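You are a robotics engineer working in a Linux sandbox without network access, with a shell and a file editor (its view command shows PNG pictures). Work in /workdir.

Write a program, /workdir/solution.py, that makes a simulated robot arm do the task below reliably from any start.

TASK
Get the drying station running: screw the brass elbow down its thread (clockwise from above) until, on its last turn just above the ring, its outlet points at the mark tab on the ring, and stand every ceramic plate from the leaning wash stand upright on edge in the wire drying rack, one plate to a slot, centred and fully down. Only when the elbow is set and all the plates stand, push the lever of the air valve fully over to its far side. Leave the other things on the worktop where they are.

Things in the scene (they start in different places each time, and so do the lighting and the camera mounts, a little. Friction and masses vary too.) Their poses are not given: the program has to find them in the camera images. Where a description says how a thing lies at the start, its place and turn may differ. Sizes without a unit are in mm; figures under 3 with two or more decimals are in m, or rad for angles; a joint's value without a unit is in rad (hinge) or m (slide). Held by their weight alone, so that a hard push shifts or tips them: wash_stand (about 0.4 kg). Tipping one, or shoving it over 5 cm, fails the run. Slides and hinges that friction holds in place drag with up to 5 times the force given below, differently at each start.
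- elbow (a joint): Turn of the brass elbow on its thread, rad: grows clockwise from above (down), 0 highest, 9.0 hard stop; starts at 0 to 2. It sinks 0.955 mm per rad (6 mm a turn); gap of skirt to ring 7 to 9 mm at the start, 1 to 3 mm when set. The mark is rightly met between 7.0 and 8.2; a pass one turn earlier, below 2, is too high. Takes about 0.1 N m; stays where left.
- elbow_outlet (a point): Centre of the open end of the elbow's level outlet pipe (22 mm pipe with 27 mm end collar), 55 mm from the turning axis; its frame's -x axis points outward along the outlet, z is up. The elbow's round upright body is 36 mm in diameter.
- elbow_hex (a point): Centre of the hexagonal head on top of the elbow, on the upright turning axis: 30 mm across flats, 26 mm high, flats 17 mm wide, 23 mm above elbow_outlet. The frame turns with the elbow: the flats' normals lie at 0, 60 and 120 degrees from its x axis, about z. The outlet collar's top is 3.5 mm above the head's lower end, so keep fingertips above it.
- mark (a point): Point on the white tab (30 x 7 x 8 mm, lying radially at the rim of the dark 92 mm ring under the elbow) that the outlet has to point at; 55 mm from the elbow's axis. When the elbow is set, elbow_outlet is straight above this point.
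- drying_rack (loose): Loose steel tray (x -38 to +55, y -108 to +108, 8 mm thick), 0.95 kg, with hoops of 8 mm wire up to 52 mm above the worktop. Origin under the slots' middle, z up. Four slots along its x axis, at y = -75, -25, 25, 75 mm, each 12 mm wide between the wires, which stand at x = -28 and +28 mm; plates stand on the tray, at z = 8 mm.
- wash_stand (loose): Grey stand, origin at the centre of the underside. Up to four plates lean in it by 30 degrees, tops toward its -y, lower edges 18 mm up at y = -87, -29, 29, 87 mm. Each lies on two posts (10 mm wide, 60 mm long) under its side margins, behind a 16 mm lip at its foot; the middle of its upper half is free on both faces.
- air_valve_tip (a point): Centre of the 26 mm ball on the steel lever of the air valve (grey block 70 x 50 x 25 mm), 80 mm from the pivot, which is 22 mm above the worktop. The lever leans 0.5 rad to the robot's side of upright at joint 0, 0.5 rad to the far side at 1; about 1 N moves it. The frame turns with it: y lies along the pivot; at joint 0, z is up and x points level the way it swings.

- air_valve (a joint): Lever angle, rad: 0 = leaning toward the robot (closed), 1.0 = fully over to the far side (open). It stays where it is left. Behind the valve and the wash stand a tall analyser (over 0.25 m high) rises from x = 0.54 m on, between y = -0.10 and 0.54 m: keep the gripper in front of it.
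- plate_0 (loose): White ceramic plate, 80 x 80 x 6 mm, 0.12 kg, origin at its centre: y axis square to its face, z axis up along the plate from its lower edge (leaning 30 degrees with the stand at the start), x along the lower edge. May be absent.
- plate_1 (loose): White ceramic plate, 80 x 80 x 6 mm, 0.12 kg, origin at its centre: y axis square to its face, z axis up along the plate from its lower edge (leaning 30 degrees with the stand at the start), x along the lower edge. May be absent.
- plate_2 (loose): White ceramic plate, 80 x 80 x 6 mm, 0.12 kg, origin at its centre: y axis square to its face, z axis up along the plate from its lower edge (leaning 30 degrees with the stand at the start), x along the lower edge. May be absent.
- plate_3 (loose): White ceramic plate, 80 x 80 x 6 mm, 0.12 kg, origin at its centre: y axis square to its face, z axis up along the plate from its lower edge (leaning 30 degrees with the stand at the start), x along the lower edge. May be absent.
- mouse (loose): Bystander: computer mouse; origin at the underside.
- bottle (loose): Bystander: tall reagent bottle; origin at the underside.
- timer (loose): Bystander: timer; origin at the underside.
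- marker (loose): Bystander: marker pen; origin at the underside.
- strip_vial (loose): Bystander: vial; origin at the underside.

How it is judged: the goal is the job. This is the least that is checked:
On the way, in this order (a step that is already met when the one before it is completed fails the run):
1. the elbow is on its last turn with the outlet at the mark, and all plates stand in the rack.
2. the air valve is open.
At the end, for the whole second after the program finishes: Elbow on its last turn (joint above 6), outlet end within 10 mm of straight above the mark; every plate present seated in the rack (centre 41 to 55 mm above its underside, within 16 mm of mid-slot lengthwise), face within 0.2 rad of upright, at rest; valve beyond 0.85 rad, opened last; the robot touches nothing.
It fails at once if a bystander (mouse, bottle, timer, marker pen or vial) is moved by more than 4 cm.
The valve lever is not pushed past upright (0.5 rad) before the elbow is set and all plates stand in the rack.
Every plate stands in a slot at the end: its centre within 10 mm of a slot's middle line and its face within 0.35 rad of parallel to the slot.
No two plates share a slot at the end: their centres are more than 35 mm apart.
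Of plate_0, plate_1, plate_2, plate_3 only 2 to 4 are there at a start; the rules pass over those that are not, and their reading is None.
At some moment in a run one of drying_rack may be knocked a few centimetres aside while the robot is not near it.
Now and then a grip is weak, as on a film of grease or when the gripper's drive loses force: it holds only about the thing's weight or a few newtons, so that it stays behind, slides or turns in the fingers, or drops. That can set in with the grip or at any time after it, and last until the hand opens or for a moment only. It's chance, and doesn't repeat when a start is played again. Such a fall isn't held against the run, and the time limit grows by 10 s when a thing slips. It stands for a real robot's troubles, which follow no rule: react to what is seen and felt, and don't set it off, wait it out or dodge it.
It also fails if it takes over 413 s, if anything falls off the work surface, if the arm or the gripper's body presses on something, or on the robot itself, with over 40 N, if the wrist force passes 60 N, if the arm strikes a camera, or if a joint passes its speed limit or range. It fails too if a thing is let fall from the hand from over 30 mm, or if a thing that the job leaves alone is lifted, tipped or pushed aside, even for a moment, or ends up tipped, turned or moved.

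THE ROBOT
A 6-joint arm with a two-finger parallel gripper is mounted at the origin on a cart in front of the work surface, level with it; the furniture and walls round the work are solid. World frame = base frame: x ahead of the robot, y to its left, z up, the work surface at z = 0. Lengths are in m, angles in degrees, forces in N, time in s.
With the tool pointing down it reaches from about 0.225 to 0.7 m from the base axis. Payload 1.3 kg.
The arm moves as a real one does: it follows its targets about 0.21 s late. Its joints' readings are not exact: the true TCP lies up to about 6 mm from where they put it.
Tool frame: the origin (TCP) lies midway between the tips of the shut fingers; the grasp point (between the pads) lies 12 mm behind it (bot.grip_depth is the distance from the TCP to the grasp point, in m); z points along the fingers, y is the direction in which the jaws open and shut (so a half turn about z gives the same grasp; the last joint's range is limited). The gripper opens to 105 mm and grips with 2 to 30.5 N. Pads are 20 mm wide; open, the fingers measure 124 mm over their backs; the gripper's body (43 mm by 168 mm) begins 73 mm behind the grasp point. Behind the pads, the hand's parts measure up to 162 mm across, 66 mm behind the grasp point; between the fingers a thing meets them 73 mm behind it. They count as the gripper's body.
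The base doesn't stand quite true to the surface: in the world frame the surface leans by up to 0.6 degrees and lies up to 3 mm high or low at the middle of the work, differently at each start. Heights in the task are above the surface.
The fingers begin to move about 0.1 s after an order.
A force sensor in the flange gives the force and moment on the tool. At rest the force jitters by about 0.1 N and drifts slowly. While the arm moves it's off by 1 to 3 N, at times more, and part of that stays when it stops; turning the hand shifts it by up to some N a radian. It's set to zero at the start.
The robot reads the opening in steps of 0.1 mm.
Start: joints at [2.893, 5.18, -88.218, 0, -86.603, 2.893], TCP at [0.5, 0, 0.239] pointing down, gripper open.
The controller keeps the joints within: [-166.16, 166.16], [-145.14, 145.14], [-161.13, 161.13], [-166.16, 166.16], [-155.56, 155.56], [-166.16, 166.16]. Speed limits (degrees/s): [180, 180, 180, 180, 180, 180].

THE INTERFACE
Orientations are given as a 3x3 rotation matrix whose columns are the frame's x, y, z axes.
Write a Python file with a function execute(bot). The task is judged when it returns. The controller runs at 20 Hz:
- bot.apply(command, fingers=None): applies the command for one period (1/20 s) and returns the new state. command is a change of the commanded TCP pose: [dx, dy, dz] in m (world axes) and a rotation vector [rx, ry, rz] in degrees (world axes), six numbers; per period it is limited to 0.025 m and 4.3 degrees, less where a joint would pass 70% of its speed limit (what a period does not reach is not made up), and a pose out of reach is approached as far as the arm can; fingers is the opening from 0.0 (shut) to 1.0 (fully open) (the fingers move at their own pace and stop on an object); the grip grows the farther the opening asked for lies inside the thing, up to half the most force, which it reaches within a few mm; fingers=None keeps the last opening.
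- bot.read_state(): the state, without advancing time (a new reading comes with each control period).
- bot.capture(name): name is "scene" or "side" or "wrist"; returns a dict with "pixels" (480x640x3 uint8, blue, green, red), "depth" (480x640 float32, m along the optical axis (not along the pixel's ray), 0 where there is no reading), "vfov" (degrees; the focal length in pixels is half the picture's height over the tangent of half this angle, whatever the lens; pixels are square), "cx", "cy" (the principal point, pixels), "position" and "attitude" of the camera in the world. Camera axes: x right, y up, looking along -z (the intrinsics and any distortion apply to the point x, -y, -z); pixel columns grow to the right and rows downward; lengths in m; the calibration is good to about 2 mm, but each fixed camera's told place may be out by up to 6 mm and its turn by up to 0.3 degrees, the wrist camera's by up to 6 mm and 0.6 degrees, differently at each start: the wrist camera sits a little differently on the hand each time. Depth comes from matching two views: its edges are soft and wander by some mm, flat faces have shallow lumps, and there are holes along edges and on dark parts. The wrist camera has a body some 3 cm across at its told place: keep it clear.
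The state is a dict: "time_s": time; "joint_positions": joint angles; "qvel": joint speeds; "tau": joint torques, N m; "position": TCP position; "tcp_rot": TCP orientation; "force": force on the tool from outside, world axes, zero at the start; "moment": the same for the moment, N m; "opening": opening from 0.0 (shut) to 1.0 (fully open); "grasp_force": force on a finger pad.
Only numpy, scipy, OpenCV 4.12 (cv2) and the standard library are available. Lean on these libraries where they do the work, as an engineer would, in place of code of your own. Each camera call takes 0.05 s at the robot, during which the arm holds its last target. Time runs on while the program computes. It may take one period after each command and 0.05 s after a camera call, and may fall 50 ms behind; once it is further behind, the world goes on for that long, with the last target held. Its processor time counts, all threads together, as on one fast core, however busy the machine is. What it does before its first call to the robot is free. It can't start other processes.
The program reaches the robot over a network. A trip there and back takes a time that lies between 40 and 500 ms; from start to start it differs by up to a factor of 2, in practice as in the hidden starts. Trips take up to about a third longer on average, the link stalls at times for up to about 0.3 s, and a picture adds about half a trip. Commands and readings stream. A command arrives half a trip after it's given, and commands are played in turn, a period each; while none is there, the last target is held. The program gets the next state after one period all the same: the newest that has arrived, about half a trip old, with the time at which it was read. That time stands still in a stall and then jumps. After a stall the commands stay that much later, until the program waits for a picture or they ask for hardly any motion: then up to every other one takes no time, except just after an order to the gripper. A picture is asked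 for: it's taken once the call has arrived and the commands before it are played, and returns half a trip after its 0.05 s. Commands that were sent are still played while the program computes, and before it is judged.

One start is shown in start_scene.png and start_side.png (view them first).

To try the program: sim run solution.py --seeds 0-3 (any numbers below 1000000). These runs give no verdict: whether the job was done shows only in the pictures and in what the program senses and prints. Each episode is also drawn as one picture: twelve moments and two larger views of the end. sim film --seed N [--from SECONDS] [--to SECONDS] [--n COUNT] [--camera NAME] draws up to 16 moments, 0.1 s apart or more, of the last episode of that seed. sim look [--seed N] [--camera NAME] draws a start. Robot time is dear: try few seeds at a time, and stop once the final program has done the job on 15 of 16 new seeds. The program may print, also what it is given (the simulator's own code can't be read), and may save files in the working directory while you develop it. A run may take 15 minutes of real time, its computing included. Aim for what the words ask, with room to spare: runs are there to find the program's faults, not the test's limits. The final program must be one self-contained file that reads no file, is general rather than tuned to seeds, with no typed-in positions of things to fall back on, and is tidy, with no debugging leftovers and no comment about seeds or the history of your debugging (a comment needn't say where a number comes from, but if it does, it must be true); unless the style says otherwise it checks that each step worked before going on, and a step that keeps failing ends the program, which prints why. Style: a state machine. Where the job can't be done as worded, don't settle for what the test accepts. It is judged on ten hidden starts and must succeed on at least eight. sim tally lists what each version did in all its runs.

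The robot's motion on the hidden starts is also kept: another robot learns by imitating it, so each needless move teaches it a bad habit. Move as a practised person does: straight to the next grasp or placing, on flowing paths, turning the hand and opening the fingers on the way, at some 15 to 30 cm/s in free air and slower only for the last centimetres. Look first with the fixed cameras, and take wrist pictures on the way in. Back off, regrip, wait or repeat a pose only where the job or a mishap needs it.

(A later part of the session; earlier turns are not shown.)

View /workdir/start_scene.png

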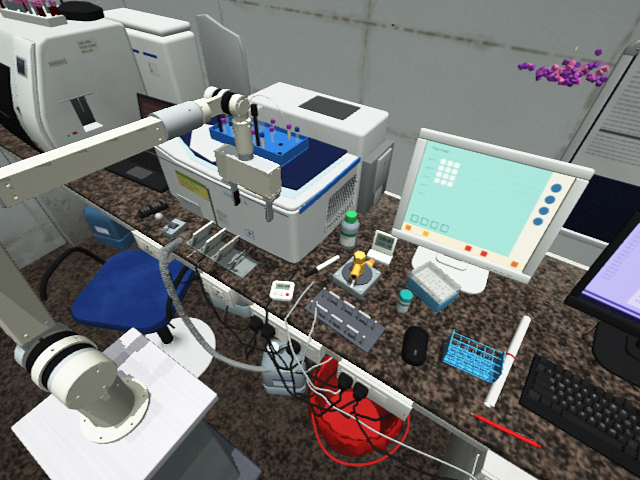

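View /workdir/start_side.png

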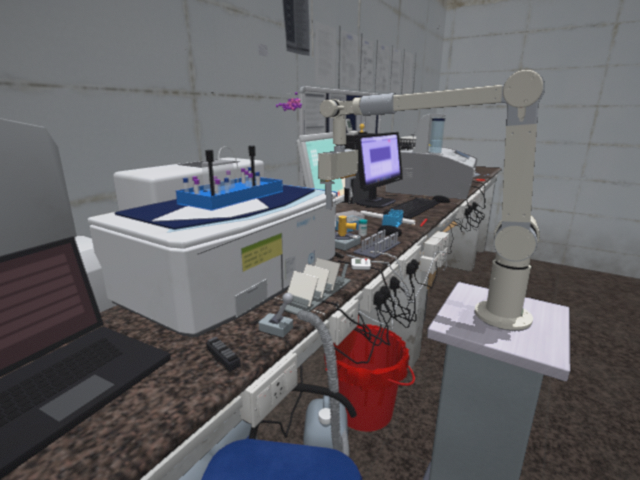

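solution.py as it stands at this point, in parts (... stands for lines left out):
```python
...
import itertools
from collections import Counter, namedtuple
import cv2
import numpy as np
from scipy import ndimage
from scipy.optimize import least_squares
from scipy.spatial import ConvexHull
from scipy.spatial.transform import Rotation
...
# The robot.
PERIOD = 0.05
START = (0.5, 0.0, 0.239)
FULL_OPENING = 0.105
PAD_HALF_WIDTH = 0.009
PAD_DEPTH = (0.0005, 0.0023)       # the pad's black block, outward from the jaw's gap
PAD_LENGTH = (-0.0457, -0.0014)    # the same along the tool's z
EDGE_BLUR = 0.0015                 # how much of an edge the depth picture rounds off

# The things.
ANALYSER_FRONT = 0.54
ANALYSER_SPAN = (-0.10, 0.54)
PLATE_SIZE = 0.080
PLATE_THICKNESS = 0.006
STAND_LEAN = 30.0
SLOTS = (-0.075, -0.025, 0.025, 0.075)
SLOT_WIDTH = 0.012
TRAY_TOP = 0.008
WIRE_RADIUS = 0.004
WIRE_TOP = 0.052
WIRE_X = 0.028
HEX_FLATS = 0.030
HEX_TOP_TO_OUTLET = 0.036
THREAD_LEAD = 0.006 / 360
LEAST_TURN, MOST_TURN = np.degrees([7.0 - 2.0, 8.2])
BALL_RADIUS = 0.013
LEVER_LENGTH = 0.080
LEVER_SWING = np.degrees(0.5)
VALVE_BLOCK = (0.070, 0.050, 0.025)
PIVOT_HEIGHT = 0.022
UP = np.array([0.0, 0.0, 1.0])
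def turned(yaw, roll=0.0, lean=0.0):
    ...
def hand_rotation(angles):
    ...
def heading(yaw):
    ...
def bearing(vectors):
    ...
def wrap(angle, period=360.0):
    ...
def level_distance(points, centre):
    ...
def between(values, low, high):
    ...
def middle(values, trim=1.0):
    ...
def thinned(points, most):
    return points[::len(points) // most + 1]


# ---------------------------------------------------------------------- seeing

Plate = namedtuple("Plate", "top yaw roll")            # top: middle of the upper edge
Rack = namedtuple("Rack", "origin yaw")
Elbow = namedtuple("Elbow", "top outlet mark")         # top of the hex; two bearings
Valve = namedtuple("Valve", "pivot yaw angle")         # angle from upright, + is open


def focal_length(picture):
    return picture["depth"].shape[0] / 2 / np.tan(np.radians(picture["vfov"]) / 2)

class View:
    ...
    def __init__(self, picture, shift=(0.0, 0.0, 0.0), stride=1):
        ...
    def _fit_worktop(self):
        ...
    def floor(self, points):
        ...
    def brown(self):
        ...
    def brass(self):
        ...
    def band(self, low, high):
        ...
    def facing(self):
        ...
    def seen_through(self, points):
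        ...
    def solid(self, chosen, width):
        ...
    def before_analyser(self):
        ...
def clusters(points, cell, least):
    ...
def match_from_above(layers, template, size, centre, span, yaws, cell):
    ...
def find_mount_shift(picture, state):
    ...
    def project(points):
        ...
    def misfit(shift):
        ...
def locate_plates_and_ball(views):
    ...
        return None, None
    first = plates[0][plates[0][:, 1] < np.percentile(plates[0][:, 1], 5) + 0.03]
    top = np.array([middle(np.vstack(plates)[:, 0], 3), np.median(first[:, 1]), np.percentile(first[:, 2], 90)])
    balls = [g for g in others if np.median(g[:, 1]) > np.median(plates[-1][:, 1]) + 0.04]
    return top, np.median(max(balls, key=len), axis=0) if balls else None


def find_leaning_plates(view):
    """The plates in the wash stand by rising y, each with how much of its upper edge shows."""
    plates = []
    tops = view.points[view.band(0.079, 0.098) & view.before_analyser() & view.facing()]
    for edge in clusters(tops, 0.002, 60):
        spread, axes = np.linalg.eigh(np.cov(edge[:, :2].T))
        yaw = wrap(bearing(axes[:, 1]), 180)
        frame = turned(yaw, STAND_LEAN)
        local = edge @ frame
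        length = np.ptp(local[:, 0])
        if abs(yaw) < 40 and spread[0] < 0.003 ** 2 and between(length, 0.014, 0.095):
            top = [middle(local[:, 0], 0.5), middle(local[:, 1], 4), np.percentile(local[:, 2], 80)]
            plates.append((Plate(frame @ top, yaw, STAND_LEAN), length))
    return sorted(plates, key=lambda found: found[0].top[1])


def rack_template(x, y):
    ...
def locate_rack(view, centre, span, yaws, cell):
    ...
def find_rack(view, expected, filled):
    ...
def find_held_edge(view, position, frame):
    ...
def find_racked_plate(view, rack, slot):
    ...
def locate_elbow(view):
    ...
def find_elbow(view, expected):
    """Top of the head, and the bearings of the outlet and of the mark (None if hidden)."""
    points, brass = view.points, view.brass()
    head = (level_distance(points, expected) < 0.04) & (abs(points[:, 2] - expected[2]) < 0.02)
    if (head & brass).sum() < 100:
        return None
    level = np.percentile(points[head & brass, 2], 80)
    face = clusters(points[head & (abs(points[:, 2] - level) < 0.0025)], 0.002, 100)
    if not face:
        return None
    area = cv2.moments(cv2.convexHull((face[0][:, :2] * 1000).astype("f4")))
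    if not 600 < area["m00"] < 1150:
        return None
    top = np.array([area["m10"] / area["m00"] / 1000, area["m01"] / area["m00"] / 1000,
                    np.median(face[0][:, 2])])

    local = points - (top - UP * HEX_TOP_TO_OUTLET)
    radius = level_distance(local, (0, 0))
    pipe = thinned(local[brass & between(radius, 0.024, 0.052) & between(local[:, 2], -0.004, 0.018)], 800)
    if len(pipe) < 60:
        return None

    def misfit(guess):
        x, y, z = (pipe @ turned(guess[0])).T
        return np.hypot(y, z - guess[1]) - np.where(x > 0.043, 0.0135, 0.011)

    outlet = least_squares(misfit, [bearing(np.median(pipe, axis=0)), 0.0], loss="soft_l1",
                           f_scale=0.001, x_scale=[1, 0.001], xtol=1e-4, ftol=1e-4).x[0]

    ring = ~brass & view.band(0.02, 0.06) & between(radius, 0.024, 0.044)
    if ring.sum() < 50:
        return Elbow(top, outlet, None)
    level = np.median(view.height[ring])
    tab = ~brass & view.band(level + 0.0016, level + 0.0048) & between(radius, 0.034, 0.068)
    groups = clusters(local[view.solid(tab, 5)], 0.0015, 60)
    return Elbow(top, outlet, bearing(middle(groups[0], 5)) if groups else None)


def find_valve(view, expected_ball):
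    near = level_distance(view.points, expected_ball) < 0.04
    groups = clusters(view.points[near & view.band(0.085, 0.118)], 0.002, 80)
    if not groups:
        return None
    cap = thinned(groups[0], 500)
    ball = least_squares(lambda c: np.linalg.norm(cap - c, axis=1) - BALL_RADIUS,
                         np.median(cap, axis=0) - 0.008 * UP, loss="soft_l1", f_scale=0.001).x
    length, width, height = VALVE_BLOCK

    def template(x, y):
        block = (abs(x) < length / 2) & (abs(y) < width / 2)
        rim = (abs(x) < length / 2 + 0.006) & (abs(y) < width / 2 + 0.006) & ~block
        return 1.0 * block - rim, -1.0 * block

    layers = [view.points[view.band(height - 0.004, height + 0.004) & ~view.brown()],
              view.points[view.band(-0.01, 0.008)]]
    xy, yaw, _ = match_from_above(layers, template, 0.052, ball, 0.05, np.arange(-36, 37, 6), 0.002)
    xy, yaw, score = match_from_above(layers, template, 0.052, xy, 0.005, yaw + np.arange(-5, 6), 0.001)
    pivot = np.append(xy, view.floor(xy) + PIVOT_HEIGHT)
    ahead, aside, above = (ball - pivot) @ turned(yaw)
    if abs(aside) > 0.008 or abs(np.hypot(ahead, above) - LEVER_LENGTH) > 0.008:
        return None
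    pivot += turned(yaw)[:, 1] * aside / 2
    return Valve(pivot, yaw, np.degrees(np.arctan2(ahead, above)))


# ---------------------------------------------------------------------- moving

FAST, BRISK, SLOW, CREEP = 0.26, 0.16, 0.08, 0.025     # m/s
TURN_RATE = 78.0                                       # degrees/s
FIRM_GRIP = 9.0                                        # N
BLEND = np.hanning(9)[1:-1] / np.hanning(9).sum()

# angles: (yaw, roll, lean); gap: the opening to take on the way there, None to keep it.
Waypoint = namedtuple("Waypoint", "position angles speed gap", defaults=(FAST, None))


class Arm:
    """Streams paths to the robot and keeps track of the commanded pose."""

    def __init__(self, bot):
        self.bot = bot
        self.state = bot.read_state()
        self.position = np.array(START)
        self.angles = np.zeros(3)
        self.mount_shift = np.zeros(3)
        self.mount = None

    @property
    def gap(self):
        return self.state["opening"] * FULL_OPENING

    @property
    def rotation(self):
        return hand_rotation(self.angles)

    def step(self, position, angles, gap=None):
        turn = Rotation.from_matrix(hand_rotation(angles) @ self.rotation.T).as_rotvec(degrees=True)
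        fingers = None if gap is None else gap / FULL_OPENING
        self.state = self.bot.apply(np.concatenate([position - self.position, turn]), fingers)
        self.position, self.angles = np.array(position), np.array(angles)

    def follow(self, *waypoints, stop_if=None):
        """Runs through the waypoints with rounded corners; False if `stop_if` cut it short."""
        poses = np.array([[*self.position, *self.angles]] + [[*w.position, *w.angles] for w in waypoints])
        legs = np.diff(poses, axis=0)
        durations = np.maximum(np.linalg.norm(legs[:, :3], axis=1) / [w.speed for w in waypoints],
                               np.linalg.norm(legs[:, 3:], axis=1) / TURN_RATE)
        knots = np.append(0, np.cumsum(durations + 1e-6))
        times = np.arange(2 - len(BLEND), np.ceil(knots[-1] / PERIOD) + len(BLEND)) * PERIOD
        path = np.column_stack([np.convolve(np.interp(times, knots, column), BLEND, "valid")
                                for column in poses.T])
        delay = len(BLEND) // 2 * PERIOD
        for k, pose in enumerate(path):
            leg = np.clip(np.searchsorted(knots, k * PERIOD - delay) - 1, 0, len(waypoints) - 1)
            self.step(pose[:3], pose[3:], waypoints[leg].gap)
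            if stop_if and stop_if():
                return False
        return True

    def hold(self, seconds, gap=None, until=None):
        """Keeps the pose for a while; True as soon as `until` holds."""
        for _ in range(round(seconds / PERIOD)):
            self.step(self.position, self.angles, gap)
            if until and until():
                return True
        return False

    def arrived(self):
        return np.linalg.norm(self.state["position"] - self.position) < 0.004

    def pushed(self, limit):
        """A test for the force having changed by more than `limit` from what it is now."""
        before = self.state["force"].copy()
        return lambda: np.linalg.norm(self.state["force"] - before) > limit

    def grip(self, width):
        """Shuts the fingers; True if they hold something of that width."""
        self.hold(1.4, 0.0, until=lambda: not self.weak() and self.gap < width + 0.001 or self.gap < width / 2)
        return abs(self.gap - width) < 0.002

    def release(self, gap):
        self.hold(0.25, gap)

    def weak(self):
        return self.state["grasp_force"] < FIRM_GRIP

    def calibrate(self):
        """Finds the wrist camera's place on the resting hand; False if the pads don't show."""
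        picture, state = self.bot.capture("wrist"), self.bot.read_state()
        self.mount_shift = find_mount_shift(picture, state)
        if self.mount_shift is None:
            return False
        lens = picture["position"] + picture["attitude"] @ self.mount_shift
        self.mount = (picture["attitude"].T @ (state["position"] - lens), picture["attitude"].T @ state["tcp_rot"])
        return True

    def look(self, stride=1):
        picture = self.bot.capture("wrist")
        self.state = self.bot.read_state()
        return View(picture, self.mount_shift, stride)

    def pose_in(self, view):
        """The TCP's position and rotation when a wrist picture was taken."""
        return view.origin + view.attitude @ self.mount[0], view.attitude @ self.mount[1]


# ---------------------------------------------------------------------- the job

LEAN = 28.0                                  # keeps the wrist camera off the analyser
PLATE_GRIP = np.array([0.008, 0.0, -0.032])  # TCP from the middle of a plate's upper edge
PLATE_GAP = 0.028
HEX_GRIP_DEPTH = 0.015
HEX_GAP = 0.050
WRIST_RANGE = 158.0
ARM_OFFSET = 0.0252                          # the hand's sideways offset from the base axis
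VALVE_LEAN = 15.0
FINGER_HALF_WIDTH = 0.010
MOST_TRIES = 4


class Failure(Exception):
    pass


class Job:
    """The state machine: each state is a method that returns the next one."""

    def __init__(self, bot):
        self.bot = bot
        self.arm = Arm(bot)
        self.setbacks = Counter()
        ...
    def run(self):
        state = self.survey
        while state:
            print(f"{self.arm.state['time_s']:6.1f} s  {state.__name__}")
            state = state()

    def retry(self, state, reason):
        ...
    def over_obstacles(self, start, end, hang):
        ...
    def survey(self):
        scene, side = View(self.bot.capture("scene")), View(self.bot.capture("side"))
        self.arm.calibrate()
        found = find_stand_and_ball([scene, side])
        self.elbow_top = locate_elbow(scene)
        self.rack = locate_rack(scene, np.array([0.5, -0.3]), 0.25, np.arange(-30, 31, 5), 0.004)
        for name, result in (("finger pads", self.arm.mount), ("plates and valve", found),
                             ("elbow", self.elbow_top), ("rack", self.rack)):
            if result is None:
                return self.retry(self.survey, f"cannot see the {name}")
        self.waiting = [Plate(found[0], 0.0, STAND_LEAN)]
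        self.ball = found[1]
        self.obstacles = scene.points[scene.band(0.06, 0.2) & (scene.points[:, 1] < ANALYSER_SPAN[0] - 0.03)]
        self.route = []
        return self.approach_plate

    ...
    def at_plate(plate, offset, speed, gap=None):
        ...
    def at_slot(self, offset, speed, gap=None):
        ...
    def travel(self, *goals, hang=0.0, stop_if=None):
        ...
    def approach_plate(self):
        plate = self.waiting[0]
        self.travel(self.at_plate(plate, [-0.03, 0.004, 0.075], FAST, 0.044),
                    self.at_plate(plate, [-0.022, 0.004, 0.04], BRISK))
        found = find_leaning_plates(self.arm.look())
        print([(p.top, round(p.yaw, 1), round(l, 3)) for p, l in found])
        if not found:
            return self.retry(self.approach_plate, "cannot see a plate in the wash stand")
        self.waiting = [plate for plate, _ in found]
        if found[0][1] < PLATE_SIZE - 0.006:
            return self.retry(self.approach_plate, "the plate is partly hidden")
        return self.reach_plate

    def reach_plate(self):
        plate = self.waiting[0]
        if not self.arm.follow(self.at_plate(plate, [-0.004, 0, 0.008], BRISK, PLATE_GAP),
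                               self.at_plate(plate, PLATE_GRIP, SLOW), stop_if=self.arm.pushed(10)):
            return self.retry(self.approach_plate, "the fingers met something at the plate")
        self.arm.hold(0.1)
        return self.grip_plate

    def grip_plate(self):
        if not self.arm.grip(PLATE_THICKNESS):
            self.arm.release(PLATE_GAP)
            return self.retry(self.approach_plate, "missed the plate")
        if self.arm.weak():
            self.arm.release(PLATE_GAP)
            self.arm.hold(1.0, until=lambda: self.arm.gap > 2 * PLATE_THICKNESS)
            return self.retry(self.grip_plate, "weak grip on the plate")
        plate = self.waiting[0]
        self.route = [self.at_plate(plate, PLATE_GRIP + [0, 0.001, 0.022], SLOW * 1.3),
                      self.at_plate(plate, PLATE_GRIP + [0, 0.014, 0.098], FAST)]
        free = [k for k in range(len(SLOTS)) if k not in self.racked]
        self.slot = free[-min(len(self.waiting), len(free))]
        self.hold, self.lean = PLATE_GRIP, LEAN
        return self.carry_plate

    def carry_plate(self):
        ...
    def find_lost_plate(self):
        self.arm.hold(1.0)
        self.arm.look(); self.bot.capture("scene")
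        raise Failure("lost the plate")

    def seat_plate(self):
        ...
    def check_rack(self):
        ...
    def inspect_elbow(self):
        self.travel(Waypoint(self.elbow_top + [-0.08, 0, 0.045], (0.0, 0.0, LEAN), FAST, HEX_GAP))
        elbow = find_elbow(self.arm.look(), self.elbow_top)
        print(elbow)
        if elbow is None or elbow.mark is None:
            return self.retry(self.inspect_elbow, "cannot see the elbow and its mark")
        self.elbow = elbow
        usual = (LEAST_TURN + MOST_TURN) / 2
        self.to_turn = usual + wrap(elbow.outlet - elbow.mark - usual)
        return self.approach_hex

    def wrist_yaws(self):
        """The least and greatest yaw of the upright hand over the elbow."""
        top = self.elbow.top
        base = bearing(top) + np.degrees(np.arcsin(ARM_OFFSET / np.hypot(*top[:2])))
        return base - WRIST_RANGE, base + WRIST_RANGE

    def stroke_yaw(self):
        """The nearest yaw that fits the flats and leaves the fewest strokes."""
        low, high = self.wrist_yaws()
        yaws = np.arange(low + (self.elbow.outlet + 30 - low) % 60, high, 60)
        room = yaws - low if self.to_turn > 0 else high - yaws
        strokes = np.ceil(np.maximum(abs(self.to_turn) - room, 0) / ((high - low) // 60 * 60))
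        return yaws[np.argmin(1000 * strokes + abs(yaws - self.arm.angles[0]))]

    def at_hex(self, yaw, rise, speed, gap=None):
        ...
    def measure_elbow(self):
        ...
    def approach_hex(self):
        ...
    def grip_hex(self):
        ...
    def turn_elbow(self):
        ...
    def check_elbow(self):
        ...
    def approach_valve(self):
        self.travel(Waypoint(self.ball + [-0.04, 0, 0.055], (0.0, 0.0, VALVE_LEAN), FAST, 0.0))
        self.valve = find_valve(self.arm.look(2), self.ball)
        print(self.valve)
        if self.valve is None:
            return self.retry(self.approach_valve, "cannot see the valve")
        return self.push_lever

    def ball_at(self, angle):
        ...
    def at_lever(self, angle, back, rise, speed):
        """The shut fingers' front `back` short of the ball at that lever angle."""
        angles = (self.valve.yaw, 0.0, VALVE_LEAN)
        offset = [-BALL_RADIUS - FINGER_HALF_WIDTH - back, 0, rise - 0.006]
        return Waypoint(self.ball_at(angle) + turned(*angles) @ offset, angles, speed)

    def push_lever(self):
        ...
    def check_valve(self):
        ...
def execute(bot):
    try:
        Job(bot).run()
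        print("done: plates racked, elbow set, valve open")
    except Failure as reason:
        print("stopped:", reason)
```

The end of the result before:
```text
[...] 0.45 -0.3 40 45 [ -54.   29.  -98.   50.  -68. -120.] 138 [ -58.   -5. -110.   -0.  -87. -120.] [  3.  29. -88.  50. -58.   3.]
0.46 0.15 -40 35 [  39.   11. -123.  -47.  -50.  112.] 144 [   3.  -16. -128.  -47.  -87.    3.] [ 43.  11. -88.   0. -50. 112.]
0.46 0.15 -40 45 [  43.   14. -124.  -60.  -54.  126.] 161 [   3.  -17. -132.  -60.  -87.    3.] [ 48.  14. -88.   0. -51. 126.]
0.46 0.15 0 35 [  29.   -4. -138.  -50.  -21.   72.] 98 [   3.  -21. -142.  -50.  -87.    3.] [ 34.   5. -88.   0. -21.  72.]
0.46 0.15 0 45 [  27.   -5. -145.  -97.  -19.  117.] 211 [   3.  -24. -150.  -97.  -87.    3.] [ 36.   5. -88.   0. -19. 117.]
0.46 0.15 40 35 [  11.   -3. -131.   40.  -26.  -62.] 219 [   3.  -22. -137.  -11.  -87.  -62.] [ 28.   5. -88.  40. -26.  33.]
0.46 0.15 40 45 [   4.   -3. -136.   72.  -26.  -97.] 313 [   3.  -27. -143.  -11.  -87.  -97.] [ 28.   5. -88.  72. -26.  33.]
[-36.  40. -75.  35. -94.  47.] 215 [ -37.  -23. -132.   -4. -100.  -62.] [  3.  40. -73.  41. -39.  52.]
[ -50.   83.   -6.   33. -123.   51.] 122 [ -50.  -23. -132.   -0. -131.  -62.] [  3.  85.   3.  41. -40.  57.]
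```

```bash
cd /workdir; python3 - <<'E'
s=open('src/b_see.py').read()
s=s.replace('Elbow = namedtuple("Elbow", "top outlet mark")         # top of the hex; two bearings','Elbow = namedtuple("Elbow", "top outlet")              # top of the head; the outlet\'s bearing')
s=s.replace('"""Top of the head, and the bearings of the outlet and of the mark (None if hidden)."""','"""The elbow, from the flat top of its head and a cylinder fitted to its outlet."""')
a=s.index("    ring = ~brass");b=s.index("def find_valve")
s=s[:a].rstrip()+'''
    return Elbow(top, outlet)


def find_mark(view, axis):
    """A point on the middle line of the tab, which stands just proud of the ring."""
    radius = level_distance(view.points, axis)
    grey = ~view.brass() & ~view.brown()
    ring = grey & view.band(0.02, 0.06) & between(radius, 0.024, 0.044)
    if ring.sum() < 100:
        return None
    level = np.median(view.height[ring])
    tab = grey & view.band(level + 0.0016, level + 0.0048) & between(radius, 0.028, 0.075)
    for group in clusters(view.points[view.solid(tab, 5)], 0.0015, 100):
        frame = turned(bearing(group.mean(axis=0) - axis))
        if between(np.ptp(group @ frame[:, 1]), 0.0035, 0.011):
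            return frame @ middle(group @ frame, 3)
    return None


'''+s[b:]
s=s.replace("def find_leaning_plates(view):","def find_leaning_plates(view, ball):")
s=s.replace('''    tops = view.points[view.band(0.079, 0.098) & view.before_analyser() & view.facing()]
''','''    tops = view.points[view.band(0.079, 0.098) & view.before_analyser() & view.facing()
                       & (level_distance(view.points, ball) > 0.03)]
''')
open('src/b_see.py','w').write(s)
s=open('src/a_head.py').read()
s=s.replace("EDGE_BLUR = 0.0015 ","EDGE_BLUR = 0.002  ")
open('src/a_head.py','w').write(s)

s=open('src/c_arm.py').read()
s=s.replace("0.26, 0.16, 0.08, 0.025","0.26, 0.16, 0.07, 0.025")
a=s.index("    def grip(self");b=s.index("    def weak")
s=s[:a]+'''    def grip(self, width):
        """Shuts the fingers; True if they have something of that width between them."""
        self.hold(0.1)
        self.hold(1.4, 0.0, until=lambda: self.holds(width) and not self.weak() or self.gap < width / 2)
        return self.holds(width)

    def release(self, gap):
        self.hold(0.25, gap)

    def holds(self, width):
        return abs(self.gap - width) < 0.002

'''+s[b:]
open('src/c_arm.py','w').write(s)
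E
cat > src/d_job.py <<'E'
# ---------------------------------------------------------------------- the job

LEAN = 28.0                                  # keeps the wrist camera off the analyser
PLATE_GRIP = np.array([0.008, 0.0, -0.036])  # TCP from the middle of a plate's upper edge
PLATE_GAP = 0.028
LOOK_GAP = 0.044
HEX_GRIP_DEPTH = 0.015
HEX_GAP = 0.050
HEX_PLAY = 1.2                               # turn lost between the pads and the flats
WRIST_RANGE = 158.0
ARM_OFFSET = 0.0252                          # the hand's sideways offset from the base axis
VALVE_LEAN = 15.0
FINGER_HALF_WIDTH = 0.010
MOST_TRIES = 5

# How the hand sits on an upright plate: TCP from the middle of the upper edge, the hand's
# yaw and lean, the width between the pads, and the opening that frees the plate.
Hold = namedtuple("Hold", "offset yaw lean width gap")
PINCH = Hold(PLATE_GRIP, 0.0, LEAN, PLATE_THICKNESS, PLATE_GAP)


class Failure(Exception):
    """A step keeps failing."""


class Job:
    """The state machine: each state is a method that returns the next one."""

    def __init__(self, bot):
        self.bot = bot
        self.arm = Arm(bot)
        self.setbacks = Counter()
        self.route = []             # the way out of the last place, run as part of the next move
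        self.obstacles = None
        self.waiting = []           # plates in the wash stand
        self.filled = []            # slots with a plate
        self.plate_count = 0
        self.plate = self.hold = self.slot = self.rack = self.lost_at = None
        self.elbow = self.mark = self.to_turn = None
        self.ball = self.valve = None

    def run(self):
        state = self.survey
        while state:
            print(f"{self.arm.state['time_s']:6.1f} s  {state.__name__}")
            state = state()

    def retry(self, state, reason):
        print("          setback:", reason)
        self.setbacks[reason] += 1
        if self.setbacks[reason] >= MOST_TRIES:
            raise Failure(reason)
        return state

    def travel(self, *goals, hang=0.0, stop_if=None):
        """Takes the pending way out, passes over what is in the way and runs through `goals`."""
        route, self.route = self.route, []
        start = route[-1] if route else Waypoint(self.arm.position, self.arm.angles)
        return self.arm.follow(*route, *self.over_obstacles(start, goals[0], hang), *goals, stop_if=stop_if)

    def over_obstacles(self, start, end, hang):
        """Waypoints that lift the hand, and `hang` below it, over tall things on the way."""
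        way = end.position - start.position
        length = max(np.hypot(*way[:2]), 1e-6)
        along, across, _ = ((self.obstacles - start.position) @ turned(bearing(way))).T
        level = self.obstacles[:, 2] + hang + 0.02
        blocking = ((abs(across) < 0.06) & between(along, 0, length)
                    & (level > start.position[2] + way[2] * along / length))
        if blocking.sum() < 10:
            return []
        shares = np.clip((np.percentile(along[blocking], [2, 98]) + [-0.05, 0.05]) / length, 0, 1)
        return [Waypoint(np.append((start.position + share * way)[:2], np.percentile(level[blocking], 98)),
                         start.angles + share * np.subtract(end.angles, start.angles), FAST, end.gap)
                for share in shares]

    def survey(self):
        scene, side = View(self.bot.capture("scene")), View(self.bot.capture("side"))
        self.arm.calibrate()
        first_plate, self.ball = locate_plates_and_ball([scene, side])
        head = locate_elbow(scene)
        beside_analyser = np.array([START[0], ANALYSER_SPAN[0] - 0.2])
        self.rack = locate_rack(scene, beside_analyser, 0.22, np.arange(-35, 36, 5), 0.004)
        for name, found in (("finger pads", self.arm.mount), ("plates", first_plate), ("valve", self.ball),
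                            ("elbow", head), ("rack", self.rack)):
            if found is None:
                return self.retry(self.survey, f"cannot see the {name}")
        self.waiting = [Plate(first_plate, 0.0, STAND_LEAN)]
        self.elbow = Elbow(head, None)
        self.obstacles = scene.points[scene.band(0.06, 0.2) & (scene.points[:, 1] < ANALYSER_SPAN[0] - 0.03)]
        return self.approach_plate

    # ----- plates

    def at_plate(self, offset, speed, gap=None):
        top, yaw, roll = self.plate
        return Waypoint(top + turned(yaw, roll) @ offset, (yaw, roll, LEAN), speed, gap)

    def at_slot(self, offset, speed, gap=None):
        """The hand with the held plate `offset` from its seat."""
        seat = [0, SLOTS[self.slot], TRAY_TOP + PLATE_SIZE] + self.hold.offset
        return Waypoint(self.rack.origin + turned(self.rack.yaw) @ (seat + offset),
                        (self.rack.yaw + self.hold.yaw, 0.0, self.hold.lean), speed, gap)

    def next_plate(self):
        return self.approach_plate if self.waiting else self.check_rack

    def choose_slot(self):
        """The farthest of the slots still needed, so that no plate is carried over another."""
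        free = [k for k in range(len(SLOTS)) if k not in self.filled]
        if not free:
            raise Failure("no free slot for the plate in hand")
        self.slot = free[-min(len(self.waiting) + 1, len(free))]

    def approach_plate(self):
        self.plate = self.waiting[0]
        self.travel(self.at_plate([-0.03, 0.004, 0.075], FAST, LOOK_GAP), self.at_plate([-0.022, 0.004, 0.04], BRISK))
        found = find_leaning_plates(self.arm.look(), self.ball)
        print([(p.top, round(p.yaw, 1), round(l, 3)) for p, l in found])  # DEV
        self.waiting = [plate for plate, _ in found]
        self.plate_count = max(self.plate_count, len(self.filled) + len(found))
        if not found:
            self.route = [self.at_plate([-0.03, 0, 0.075], FAST)]
            return self.retry(self.check_rack, "no plate where one was expected")
        if found[0][1] < PLATE_SIZE - 0.008:
            return self.retry(self.approach_plate, "the plate is partly hidden")
        self.plate = self.waiting[0]
        return self.reach_plate

    def reach_plate(self):
        if self.arm.follow(self.at_plate([-0.004, 0, 0.008], BRISK, PLATE_GAP),
                           self.at_plate(PLATE_GRIP, SLOW * 1.3), stop_if=self.arm.pushed(10)):
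            return self.grip_plate
        return self.leave_plate("the fingers met something at the plate")

    def leave_plate(self, reason):
        self.arm.release(PLATE_GAP)
        self.route = [self.at_plate([0, 0, 0.03], BRISK)]
        return self.retry(self.next_plate(), reason)

    def grip_plate(self):
        if not self.arm.grip(PLATE_THICKNESS):
            return self.leave_plate("missed the plate")
        if self.arm.weak():
            self.arm.hold(0.5, PLATE_GAP)
            return self.retry(self.grip_plate, "weak grip on the plate")
        self.waiting = [plate for plate in self.waiting if plate is not self.plate]
        self.hold = PINCH
        self.choose_slot()
        return self.draw_plate

    def over_slot(self):
        return self.at_slot([-0.02, 0.02, 0.098], FAST)

    def draw_plate(self):
        """Draws the plate out along its own plane, clear of the posts, and on to the rack."""
        arm = self.arm
        aside = 0.014 * self.plate.roll / STAND_LEAN
        way_out = [self.at_plate(PLATE_GRIP + [0, aside / 14, 0.022], SLOW * 1.5),
                   self.at_plate(PLATE_GRIP + [0, aside, 0.102], FAST)]

        def can_put_back():
            return level_distance(arm.position, self.plate.top) < 0.075

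        def slipping():
            return not arm.holds(PLATE_THICKNESS) or arm.weak() and can_put_back()

        self.route = list(way_out)
        if self.travel(self.over_slot(), hang=PLATE_SIZE + PLATE_GRIP[2], stop_if=slipping):
            return self.aim_plate
        print("SLIP", self.arm.position, self.arm.state["position"], self.arm.gap, self.arm.state["grasp_force"])  # DEV
        if not arm.holds(PLATE_THICKNESS):
            return self.lose_plate()
        back = [w._replace(speed=BRISK) for w in way_out[::-1] if w.position[2] < arm.position[2] + 0.003]
        arm.follow(*back, self.at_plate(PLATE_GRIP, SLOW))
        arm.hold(0.8, until=arm.arrived)
        if self.plate.roll == STAND_LEAN:
            self.waiting.insert(0, self.plate)
        return self.leave_plate("the grip went weak, so the plate was put back")

    def lose_plate(self):
        self.lost_at = self.arm.state["position"]
        self.route = [Waypoint(np.append(self.arm.position[:2], max(self.arm.position[2], 0.14)), self.arm.angles)]
        over_rack = level_distance(self.lost_at, self.rack.origin) < 0.12
        return self.retry(self.check_rack if over_rack else self.search_plate, "the plate slipped out")

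    def carry_plate(self):
        self.travel(self.over_slot(), hang=PLATE_SIZE + self.hold.offset[2])
        return self.aim_plate

    def aim_plate(self):
        """Measures the slot and the plate's place in the fingers in one picture."""
        view = self.arm.look(2)
        if not self.arm.holds(self.hold.width):
            return self.lose_plate()
        rack, exact = find_rack(view, self.rack, self.filled)
        position, rotation = self.arm.pose_in(view)
        edge = find_held_edge(view, position, rotation @ hand_rotation((0, 0, self.hold.lean)).T)
        print(rack, exact, edge, self.slot, self.arm.state["grasp_force"])  # DEV
        self.rack = rack or self.rack
        if edge is not None:
            top, slope = edge
            slope = slope if abs(slope) > 3 else 0.0
            self.hold = self.hold._replace(offset=turned(0, 0, -slope) @ -top, lean=self.hold.lean - slope)
        if not exact:
            return self.retry(self.carry_plate, "cannot see the slot clearly")
        return self.seat_plate

    def seat_plate(self):
        arm = self.arm
        pushed = arm.pushed(7)
        entry = self.at_slot([0, 0, 0.080], BRISK)
        seat = self.at_slot([0, 0, 0], CREEP)

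        def trouble():
            return not arm.holds(self.hold.width) or pushed() and arm.state["position"][2] > seat.position[2] + 0.008

        if arm.follow(entry, self.at_slot([0, 0, 0.004], SLOW), seat, stop_if=trouble):
            arm.hold(1.0, until=lambda: arm.arrived() or trouble())
        print(self.arm.state["force"], self.arm.state["position"] - self.arm.position, self.arm.state["grasp_force"])  # DEV
        if not arm.holds(self.hold.width):
            return self.lose_plate()
        if trouble():
            arm.follow(entry)
            return self.retry(self.carry_plate, "the plate did not go into its slot")
        arm.release(self.hold.gap)
        self.filled.append(self.slot)
        self.route = [self.at_slot([0, 0, 0.045], BRISK), self.at_slot([0, 0, 0.078], FAST)]
        return self.next_plate()

    def check_rack(self):
        """Checks that every plate is accounted for and that those in the rack stand well."""
        centre = np.mean([SLOTS[k] for k in self.filled]) if len(self.filled) == self.plate_count > 0 else 0.0
        above = self.rack.origin + turned(self.rack.yaw) @ [-0.005, centre + 0.01, 0.16]
        self.travel(Waypoint(above, (self.rack.yaw, 0.0, LEAN), FAST, HEX_GAP))
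        view = self.arm.look()
        self.rack = find_rack(view, self.rack, self.filled)[0] or self.rack
        offsets = {k: find_racked_plate(view, self.rack, k) for k in range(len(SLOTS))}
        self.filled = [k for k, offset in offsets.items() if offset is not None]
        self.mark = find_mark(view, self.elbow.top)
        print(self.rack, offsets, self.mark)  # DEV
        for k in self.filled:
            if (abs(offsets[k]) > [0.012, 0.013, 0.004]).any():
                top = [0, SLOTS[k], TRAY_TOP + PLATE_SIZE] + offsets[k]
                self.plate = Plate(self.rack.origin + turned(self.rack.yaw) @ top, self.rack.yaw,
                                   -np.degrees(offsets[k][1] / PLATE_SIZE))
                self.filled.remove(k)
                self.arm.follow(self.at_plate([-0.01, 0, 0.03], FAST, PLATE_GAP))
                return self.retry(self.reach_plate, "a plate does not sit well in its slot")
        if len(self.filled) + len(self.waiting) < self.plate_count:
            return self.retry(self.search_plate, "a plate is missing")
        if self.waiting:
            return self.approach_plate
        if not self.filled:
            raise Failure("found no plate to rack")
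        return self.approach_hex

#RECOVERY
    # ----- elbow

    def at_hex(self, yaw, rise, speed, gap=None):
        return Waypoint(self.elbow.top + UP * rise, (yaw, 0.0, 0.0), speed, gap)

    def wrist_yaws(self):
        """The least and greatest yaw of the upright hand over the elbow."""
        top = self.elbow.top
        base = bearing(top) + np.degrees(np.arcsin(ARM_OFFSET / np.hypot(*top[:2])))
        return base - WRIST_RANGE, base + WRIST_RANGE

    def stroke_yaw(self):
        """The nearest yaw that fits the flats and leaves the fewest strokes."""
        low, high = self.wrist_yaws()
        yaws = np.arange(low + (self.elbow.outlet + 30 - low) % 60, high, 60)
        room = yaws - low if self.to_turn > 0 else high - yaws
        strokes = np.ceil(np.maximum(abs(self.to_turn) - room, 0) / ((high - low) // 60 * 60))
        return yaws[np.argmin(1000 * strokes + abs(yaws - self.arm.angles[0]))]

    def measure_elbow(self):
        """Updates the elbow and the clockwise turn still due; False if either is hidden."""
        view = self.arm.look()
        elbow = find_elbow(view, self.elbow.top)
        if elbow is None:
            return False
        self.elbow = elbow
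        if self.mark is None:
            self.mark = find_mark(view, elbow.top)
        if self.mark is None:
            return False
        expected = (LEAST_TURN + MOST_TURN) / 2 if self.to_turn is None else self.to_turn
        self.to_turn = expected + wrap(elbow.outlet - bearing(self.mark - elbow.top) - expected)
        m = find_mark(view, elbow.top); print(elbow, self.to_turn, bearing(self.mark - elbow.top), m is not None and bearing(m - elbow.top))  # DEV
        return True

    def approach_hex(self):
        self.travel(self.at_hex(self.arm.angles[0], 0.04, FAST, HEX_GAP + 0.015))
        return self.grip_hex if self.measure_elbow() else self.retry(self.inspect_elbow, "the elbow is partly hidden")

    def inspect_elbow(self):
        """Looks under the outlet from the robot's side."""
        self.travel(Waypoint(self.elbow.top + [-0.085, 0, 0.045], (0.0, 0.0, LEAN), FAST, HEX_GAP))
        if not self.measure_elbow():
            return self.retry(self.inspect_elbow, "cannot see the elbow and its mark")
        self.route = [self.at_hex(self.stroke_yaw(), 0.04, FAST)]
        return self.grip_hex

    def grip_hex(self):
        yaw = self.stroke_yaw()
        route, self.route = self.route, []
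        if self.arm.position[2] > self.elbow.top[2]:
            route.append(self.at_hex(yaw, 0.008, BRISK, HEX_GAP))
        self.arm.follow(*route, self.at_hex(yaw, -HEX_GRIP_DEPTH, SLOW, HEX_GAP))
        if self.arm.grip(HEX_FLATS) and not self.arm.weak():
            return self.turn_elbow
        self.arm.release(HEX_GAP)
        return self.retry(self.check_elbow, "no firm grip on the elbow's flats")

    def turn_elbow(self):
        arm = self.arm
        start, play = arm.angles[0], np.sign(self.to_turn) * HEX_PLAY
        end = np.clip(start - self.to_turn - play, *self.wrist_yaws())

        def slipping():
            return not arm.holds(HEX_FLATS)

        arm.follow(self.at_hex(end, -HEX_GRIP_DEPTH - THREAD_LEAD * (start - end), SLOW), stop_if=slipping)
        slipped = slipping() or arm.hold(0.25, until=slipping)
        arm.release(HEX_GAP)
        done = start - arm.angles[0] - play
        self.to_turn -= done
        self.elbow = Elbow(self.elbow.top - UP * THREAD_LEAD * done, self.elbow.outlet - done)
        if slipped:
            return self.retry(self.check_elbow, "the fingers slipped on the elbow")
        return self.grip_hex if abs(self.to_turn) > 2 else self.check_elbow

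    def check_elbow(self):
        self.arm.follow(self.at_hex(self.arm.angles[0], 0.04, BRISK, HEX_GAP + 0.015))
        if not self.measure_elbow():
            self.arm.follow(self.at_hex(self.arm.angles[0] / 2, 0.05, BRISK))
            return self.retry(self.check_elbow, "cannot see the outlet")
        if abs(self.to_turn) > 4:
            return self.retry(self.grip_hex, "the outlet is not yet at the mark")
        clear = np.array([ANALYSER_FRONT - 0.125, ANALYSER_SPAN[0] - 0.05, self.arm.position[2]])
        self.route = [Waypoint(clear, (self.arm.angles[0] * 0.6, 0.0, 0.0), FAST, 0.0)]
        return self.approach_valve

    # ----- valve

    def ball_at(self, angle):
        return self.valve.pivot + turned(self.valve.yaw, 0, -angle) @ UP * LEVER_LENGTH

    def at_lever(self, angle, back, rise, speed):
        """The shut fingers' front `back` short of the ball at that lever angle."""
        angles = (self.valve.yaw, 0.0, VALVE_LEAN)
        offset = [-BALL_RADIUS - FINGER_HALF_WIDTH - back, 0, rise - 0.006]
        return Waypoint(self.ball_at(angle) + turned(*angles) @ offset, angles, speed)

    def measure_valve(self):
        valve = find_valve(self.arm.look(2), self.ball)
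        print(valve)  # DEV
        self.valve = valve or self.valve
        return valve is not None

    def approach_valve(self):
        self.travel(Waypoint(self.ball + [-0.04, 0, 0.05], (0.0, 0.0, VALVE_LEAN), FAST, 0.0))
        return self.push_lever if self.measure_valve() else self.retry(self.approach_valve, "cannot see the valve")

    def push_lever(self):
        start = min(self.valve.angle, LEVER_SWING - 5)
        arc = [self.at_lever(angle, 0, 0, SLOW * 1.3) for angle in np.linspace(start, LEVER_SWING - 4, 6)]
        self.arm.follow(self.at_lever(start, 0.014, 0.02, BRISK), self.at_lever(start, 0.009, 0, SLOW * 1.3), *arc,
                        self.at_lever(LEVER_SWING + 0.5, 0, 0, CREEP), stop_if=self.arm.pushed(14))
        self.arm.hold(0.2)
        self.ball = self.ball_at(LEVER_SWING)
        return self.check_valve

    def check_valve(self):
        self.arm.follow(self.at_lever(LEVER_SWING, 0.012, 0.004, BRISK), self.at_lever(LEVER_SWING, 0.035, 0.05, BRISK))
        if not self.measure_valve():
            self.ball = self.ball_at(0.0)
            return self.retry(self.check_valve, "cannot see the lever")
        if self.valve.angle < LEVER_SWING - 4:
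            self.arm.follow(self.at_lever(self.valve.angle, 0.02, 0.04, BRISK))
            return self.retry(self.push_lever, "the lever is not fully over")
        return None


def execute(bot):
    try:
        Job(bot).run()
        print("done: plates racked, elbow set, valve open")
    except Failure as reason:
        print("stopped:", reason)
E
cat > src/e_rec.py <<'E'
    # ----- a fallen plate

    def search_plate(self):
        self.travel(Waypoint(np.array([0.44, self.lost_at[1] - 0.03, 0.2]), (0.0, 0.0, 15.0), FAST, 0.0))
        self.arm.look(); self.bot.capture("scene")
        raise Failure("lost the plate")

E
cat > mk.sh <<'E'
python3 - <<'P'
r=lambda n:open('src/'+n+'.py').read()
s=r('a_head')+r('b_see')+r('c_arm')+r('d_job').replace('#RECOVERY\n',r('e_rec'))
open('solution.py','w').write(''.join(l for l in s.splitlines(True) if not l.rstrip().endswith('# DEV')))
open('dev.py','w').write(s+r('z_rec'))
P
E
sh mk.sh; sim run dev.py --seeds 7-12 > run.log; grep -v "^ *[0-9.]* s  " run.log
```

```text
seed 7: ran (50.86 s, 0.78 s of it while the program computed)
  peaks (forces smoothed over 0.04 s; joint_speed as a share of its limit): {'wrist_N': 11.0, 'joint_speed': 0.54}
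  printed:
    [(array([0.4678, 0.075 , 0.0887]), -2.3, 0.077), (array([0.4812, 0.1322, 0.0879]), -1.9, 0.061), (array([0.4726, 0.1905, 0.0871]), -2.6, 0.076)]
    Rack(origin=array([ 0.4681, -0.3155, -0.0006]), yaw=-11.61813567201088) True (array([-0.0063,  0.    ,  0.0363]), -0.04608265940550418) 1 15.248389542102814
    [-0.8465 -0.2228 -0.0236] [-0.0001  0.0001  0.0037] 15.248428881168365
    [(array([0.4714, 0.1308, 0.0897]), -1.8, 0.078), (array([0.4947, 0.1873, 0.0888]), -3.3, 0.034)]
    Rack(origin=array([ 0.4281, -0.3031,  0.0003]), yaw=-11.500246938086491) True (array([-0.0073,  0.    ,  0.0361]), 0.11874229058714042) 2 15.24957686662674
    [-1.5717 -0.3672 -0.3866] [-0.0001  0.0001  0.0032] 15.249890685081482
    [(array([0.4734, 0.1867, 0.0904]), -1.6, 0.078)]
    Rack(origin=array([ 0.429 , -0.3027,  0.0008]), yaw=-11.468081217720867) True (array([-0.0061,  0.    ,  0.0359]), 0.5845318506103508) 3 15.243662595748901
    [-1.2827  0.1185 -0.1598] [-0.0001  0.0001  0.0032] 15.243881642818451
    Rack(origin=array([ 0.4276, -0.3029, -0.0002]), yaw=-11.949676021164994) {0: None, 1: array([ 0.0096, -0.0015,  0.0004]), 2: array([-0.0002, -0.0017,  0.0003]), 3: array([-0.0011, -0.002 , -0.    ])} [ 0.5807 -0.3056  0.0408]
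    Elbow(top=array([ 0.627 , -0.3039,  0.1182]), outlet=145.49093671368027) 323.4333546231545 -177.94241790947424 -176.38599233401138
    Elbow(top=array([ 0.6284, -0.3032,  0.113 ]), outlet=-178.84152711535683) -1.695804574716135 -177.1457225406407 -176.73835907761017
    Valve(pivot=array([0.469 , 0.3827, 0.0283]), yaw=7, angle=-28.359711276145543)
    Valve(pivot=array([0.4678, 0.3824, 0.0283]), yaw=8, angle=28.40572324233655)
    done: plates racked, elbow set, valve open
    key 17814
seed 8: ran (55.04 s, 0.76 s of it while the program computed)
  peaks (forces smoothed over 0.04 s; joint_speed as a share of its limit): {'wrist_N': 13.38, 'joint_speed': 0.55}
  printed:
    [(array([0.4632, 0.0136, 0.0874]), -3.9, 0.076), (array([0.4853, 0.0694, 0.0859]), -3.3, 0.04), (array([0.4706, 0.1283, 0.0848]), -3.8, 0.075)]
    Rack(origin=array([ 0.4809, -0.305 ,  0.0023]), yaw=4.862324307578767) True (array([-0.0058,  0.    ,  0.0365]), -0.5682307393508914) 1 15.216353237628937
    [-0.1946  0.0587 -3.1729] [-0.0001  0.0001  0.0027] 15.21693617105484
    [(array([0.4674, 0.0684, 0.0877]), -4.6, 0.077), (array([0.4968, 0.1236, 0.0861]), -4.8, 0.025)]
    Rack(origin=array([ 0.4806, -0.3055,  0.0027]), yaw=4.633325497111525) True (array([-0.0065,  0.    ,  0.0357]), -0.37778662898905907) 2 15.220656394958496
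    [-0.2309  0.1807 -3.1082] [-0.0001  0.0001  0.0037] 15.221165120601654
    [(array([0.4712, 0.1233, 0.0879]), -4.8, 0.078)]
    Rack(origin=array([ 0.4808, -0.3052,  0.0034]), yaw=4.710231301751233) True (array([-0.0061,  0.    ,  0.0358]), -0.17771090437917303) 3 15.245024263858795
    [-0.4099 -0.1197 -3.0727] [-0.0001  0.0001  0.0034] 15.245346128940582
    Rack(origin=array([ 0.481 , -0.3056,  0.0027]), yaw=4.468777183627782) {0: None, 1: array([-0.0017,  0.0005,  0.0002]), 2: array([-0.003 , -0.0004, -0.0002]), 3: array([-0.0025, -0.0019, -0.0009])} [ 0.5874 -0.2954  0.0432]
    Elbow(top=array([ 0.6361, -0.295 ,  0.1208]), outlet=-110.19885263540932) 429.3379216855707 -179.53677432098 -179.78590341324218
    Elbow(top=array([ 0.6361, -0.2939,  0.1137]), outlet=-180.18587855584235) -1.875530950776806 -178.31034760506554 False
    Valve(pivot=array([0.4715, 0.3879, 0.0256]), yaw=9, angle=-28.64589382105621)
    Valve(pivot=array([0.4715, 0.3874, 0.0253]), yaw=9, angle=28.10545631924653)
    done: plates racked, elbow set, valve open
    key 23331
seed 9: ran (52.3 s, 0.53 s of it while the program computed)
  peaks (forces smoothed over 0.04 s; joint_speed as a share of its limit): {'wrist_N': 12.64, 'joint_speed': 0.45}
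  printed:
    [(array([0.4593, 0.0244, 0.0876]), -4.5, 0.079), (array([0.4832, 0.0799, 0.0863]), -4.2, 0.037), (array([0.4727, 0.1964, 0.0837]), -4.7, 0.076)]
    Rack(origin=array([ 0.4622, -0.363 ,  0.0032]), yaw=3.7861471321180833) True (array([-0.006 ,  0.    ,  0.0368]), -0.02985864732804715) 1 15.228014588356018
    [-1.3003 -0.3691 -0.2279] [-0.0001  0.0001  0.0028] 15.228614509105682
    [(array([0.4645, 0.0799, 0.0874]), -5.3, 0.076), (array([0.4732, 0.1946, 0.0848]), -4.6, 0.075)]
    Rack(origin=array([ 0.4623, -0.363 ,  0.0036]), yaw=3.7211744596676866) True (array([-0.0071,  0.    ,  0.0357]), -0.27269615955411536) 2 15.209317803382874
    [-1.1353  0.0534  0.4858] [-0.0001  0.0001  0.0026] 15.209782719612122
    [(array([0.4747, 0.1936, 0.0881]), -5.3, 0.077)]
    Rack(origin=array([ 0.4625, -0.3629,  0.0042]), yaw=3.4715325695903676) True (array([-0.0077,  0.    ,  0.0353]), 0.2939263418231593) 3 15.24430900812149
    [-0.622  -0.1998 -0.4437] [-0.0001  0.0001  0.0033] 15.244328677654266
    Rack(origin=array([ 0.4625, -0.363 ,  0.0036]), yaw=3.6226356030894724) {0: None, 1: array([-0.0012,  0.0004,  0.0003]), 2: array([-0.0014, -0.0001, -0.0003]), 3: array([-0.0007, -0.0018, -0.0011])} [ 0.5747 -0.3343  0.0441]
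    Elbow(top=array([ 0.6121, -0.3065,  0.1211]), outlet=-98.4984920497589) 404.89623265856534 -143.39472470832422 -140.87451490863623
    Elbow(top=array([ 0.6119, -0.3056,  0.1144]), outlet=-143.26333905342182) -0.8376186156113761 -142.42572043781044 False
    Valve(pivot=array([0.4608, 0.3653, 0.0251]), yaw=-7, angle=-27.868448873387745)
    Valve(pivot=array([0.4596, 0.3655, 0.0245]), yaw=-8, angle=28.501515593105488)
    done: plates racked, elbow set, valve open
    key 37225
seed 10: ran (47.73 s, 0.34 s of it while the program computed)
  peaks (forces smoothed over 0.04 s; joint_speed as a share of its limit): {'wrist_N': 13.88, 'joint_speed': 0.44}
  printed:
    [(array([0.4818, 0.0491, 0.091 ]), 0.8, 0.077), (array([0.4781, 0.2219, 0.0892]), 0.3, 0.078)]
    Rack(origin=array([ 0.5014, -0.4132,  0.0037]), yaw=-15.088922007911663) True (array([-0.0075,  0.    ,  0.0357]), -0.3792107238150167) 2 15.245358645915985
    [ 1.4009 -0.5356 -2.7815] [-0.0001  0.0001  0.0038] 15.245549976825714
    [(array([0.4805, 0.2223, 0.0923]), 1.5, 0.077)]
    Rack(origin=array([ 0.5019, -0.4136,  0.0041]), yaw=-15.041160861813935) True (array([-0.0073,  0.    ,  0.0358]), 0.11257868827848098) 3 15.230969488620758
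    [ 0.8845 -0.235  -1.3482] [-0.0001  0.0001  0.0029] 15.231284201145172
    Rack(origin=array([ 0.502 , -0.4135,  0.0038]), yaw=-15.13901040828749) {0: None, 1: None, 2: array([ 0.0001,  0.0007, -0.0002]), 3: array([-0.0009, -0.0006, -0.0002])} None
              setback: the elbow is partly hidden
              setback: cannot see the elbow and its mark
              setback: cannot see the elbow and its mark
    Elbow(top=array([ 0.5328, -0.1945,  0.1206]), outlet=-165.52682298623867) 362.9602635177773 -168.487086504016 -168.487086504016
    Elbow(top=array([ 0.5339, -0.1955,  0.1156]), outlet=-168.44466517624372) 1.2753775718482245 -169.72004274809194 False
    Valve(pivot=array([0.4685, 0.377 , 0.0301]), yaw=3, angle=-22.878315828018206)
    Valve(pivot=array([0.4685, 0.3772, 0.0296]), yaw=3, angle=28.453111261577128)
    done: plates racked, elbow set, valve open
    key 27571
seed 11: ran (52.8 s, 0.57 s of it while the program computed)
  peaks (forces smoothed over 0.04 s; joint_speed as a share of its limit): {'wrist_N': 14.1, 'joint_speed': 0.49}
  printed:
    [(array([0.4771, 0.021 , 0.0829]), 1.6, 0.078), (array([0.4744, 0.1368, 0.0797]), 1.8, 0.077), (array([0.4718, 0.1947, 0.0781]), 2.4, 0.076)]
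    Rack(origin=array([ 0.4646, -0.3316, -0.0016]), yaw=-3.790808603803622) True (array([-0.0064,  0.    ,  0.0359]), -0.19287273611033254) 1 15.206742882728577
    [-2.6047  0.3457 -1.6525] [-0.0001  0.0001  0.0035] 15.206992328166962
    [(array([0.4746, 0.134 , 0.0827]), 1.1, 0.076), (array([0.4898, 0.1921, 0.081 ]), 0.8, 0.043)]
    Rack(origin=array([ 0.4647, -0.3318, -0.0008]), yaw=-3.629631888264114) True (array([-0.0069,  0.    ,  0.0361]), -0.021961279632331104) 2 15.210400521755219
    [-2.6068  0.0801 -1.5507] [-0.0001  0.0001  0.0033] 15.210728645324707
    [(array([0.4746, 0.1891, 0.083 ]), 1.0, 0.077)]
    Rack(origin=array([ 0.465 , -0.3317,  0.0002]), yaw=-3.811202704810339) True (array([-0.0071,  0.    ,  0.0359]), 0.38921452549804153) 3 15.238507390022278
    [-2.9783 -0.0342 -1.0816] [-0.0001  0.0001  0.0027] 15.238969624042511
    Rack(origin=array([ 0.4649, -0.3335, -0.0009]), yaw=-3.965385339335621) {0: None, 1: array([-0.0014,  0.0011,  0.0007]), 2: array([-0.0022,  0.0007, -0.0001]), 3: array([-0.0021, -0.0009, -0.0012])} [ 0.5998 -0.2411  0.0388]
    Elbow(top=array([ 0.6415, -0.2638,  0.1164]), outlet=143.34332097307365) 351.8536116525687 151.48970932050497 False
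    Elbow(top=array([ 0.6418, -0.2623,  0.111 ]), outlet=150.8071748594119) -2.4298578773678514 153.23703273677975 False
    Valve(pivot=array([0.4685, 0.3991, 0.0196]), yaw=9, angle=-27.747470659325366)
    Valve(pivot=array([0.4681, 0.3997, 0.0196]), yaw=9, angle=28.014574436892133)
    done: plates racked, elbow set, valve open
    key 19580
seed 12: ran (29.4 s, 0.45 s of it while the program computed)
  peaks (forces smoothed over 0.04 s; joint_speed as a share of its limit): {'wrist_N': 5.68, 'joint_speed': 0.44}
  printed:
    [(array([0.4602, 0.0135, 0.0876]), -1.4, 0.077), (array([0.4784, 0.0699, 0.0864]), -1.0, 0.042), (array([0.4627, 0.1281, 0.0854]), -1.6, 0.077), (array([0.4638, 0.186 , 0.0849]), -2.3, 0.078)]
    Rack(origin=array([ 0.4734, -0.2851,  0.0036]), yaw=-6.018780841412891) True (array([-0.0074,  0.    ,  0.0354]), 0.08800168038531198) 0 15.235801041126251
    [ 0.2096 -0.0827 -1.6267] [-0.0001  0.0001  0.0032] 15.236427783966064
    [(array([0.4613, 0.0702, 0.0873]), -1.5, 0.075), (array([0.4887, 0.1263, 0.0864]), -3.9, 0.025), (array([0.4652, 0.1851, 0.0857]), -2.4, 0.076)]
    Rack(origin=array([ 0.487 , -0.2657,  0.0037]), yaw=-6.552340635666467) True (array([-0.0062,  0.    ,  0.036 ]), 0.1338320105224641) 1 15.229816138744354
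    [-0.3136  0.3485 -1.1238] [0.0002 0.0005 0.0027] 15.230320394039154
    [(array([0.4642, 0.1264, 0.0876]), -1.4, 0.076)]
    Rack(origin=array([ 0.4886, -0.2654,  0.0046]), yaw=-6.36304709276169) True (array([-0.0073,  0.    ,  0.0354]), 0.6154672458932495) 3 15.243538320064545
    [-0.1779 -0.2581 -0.8536] [-0.0001  0.0001  0.0035] 15.24382621049881
    Rack(origin=array([ 0.4881, -0.2659,  0.0042]), yaw=-6.591981395220557) {0: array([-0.0008,  0.0086, -0.0002]), 1: array([-0.0025,  0.0009, -0.    ]), 2: None, 3: array([-0.0002, -0.001 , -0.0009])} [ 0.5738 -0.2864  0.0462]
              setback: a plate is missing
    Traceback (most recent call last):
      File "/workdir/dev.py", line 960, in execute
        try: _execute(B())
             ~~~~~~~~^^^^^
      File "/workdir/dev.py", line 939, in execute
        Job(bot).run()
        ~~~~~~~~~~~~^^
      File "/workdir/dev.py", line 591, in run
        state = state()
      File "/workdir/dev.py", line 805, in search_plate
        self.travel(Waypoint(np.array([0.44, self.lost_at[1] - 0.03, 0.2]), (0.0, 0.0, 15.0), FAST, 0.0))
                                             ~~~~~~~~~~~~^^^
    TypeError: 'NoneType' object is not subscriptable
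    
    key 46425
seed 7 drawn, picture: /workdir/pics/film_33_7.png
seed 8 drawn, picture: /workdir/pics/film_33_8.png
seed 9 drawn, picture: /workdir/pics/film_33_9.png
seed 10 drawn, picture: /workdir/pics/film_33_10.png
seed 11 drawn, picture: /workdir/pics/film_33_11.png
seed 12 drawn, picture: /workdir/pics/film_33_12.png
6 run
```

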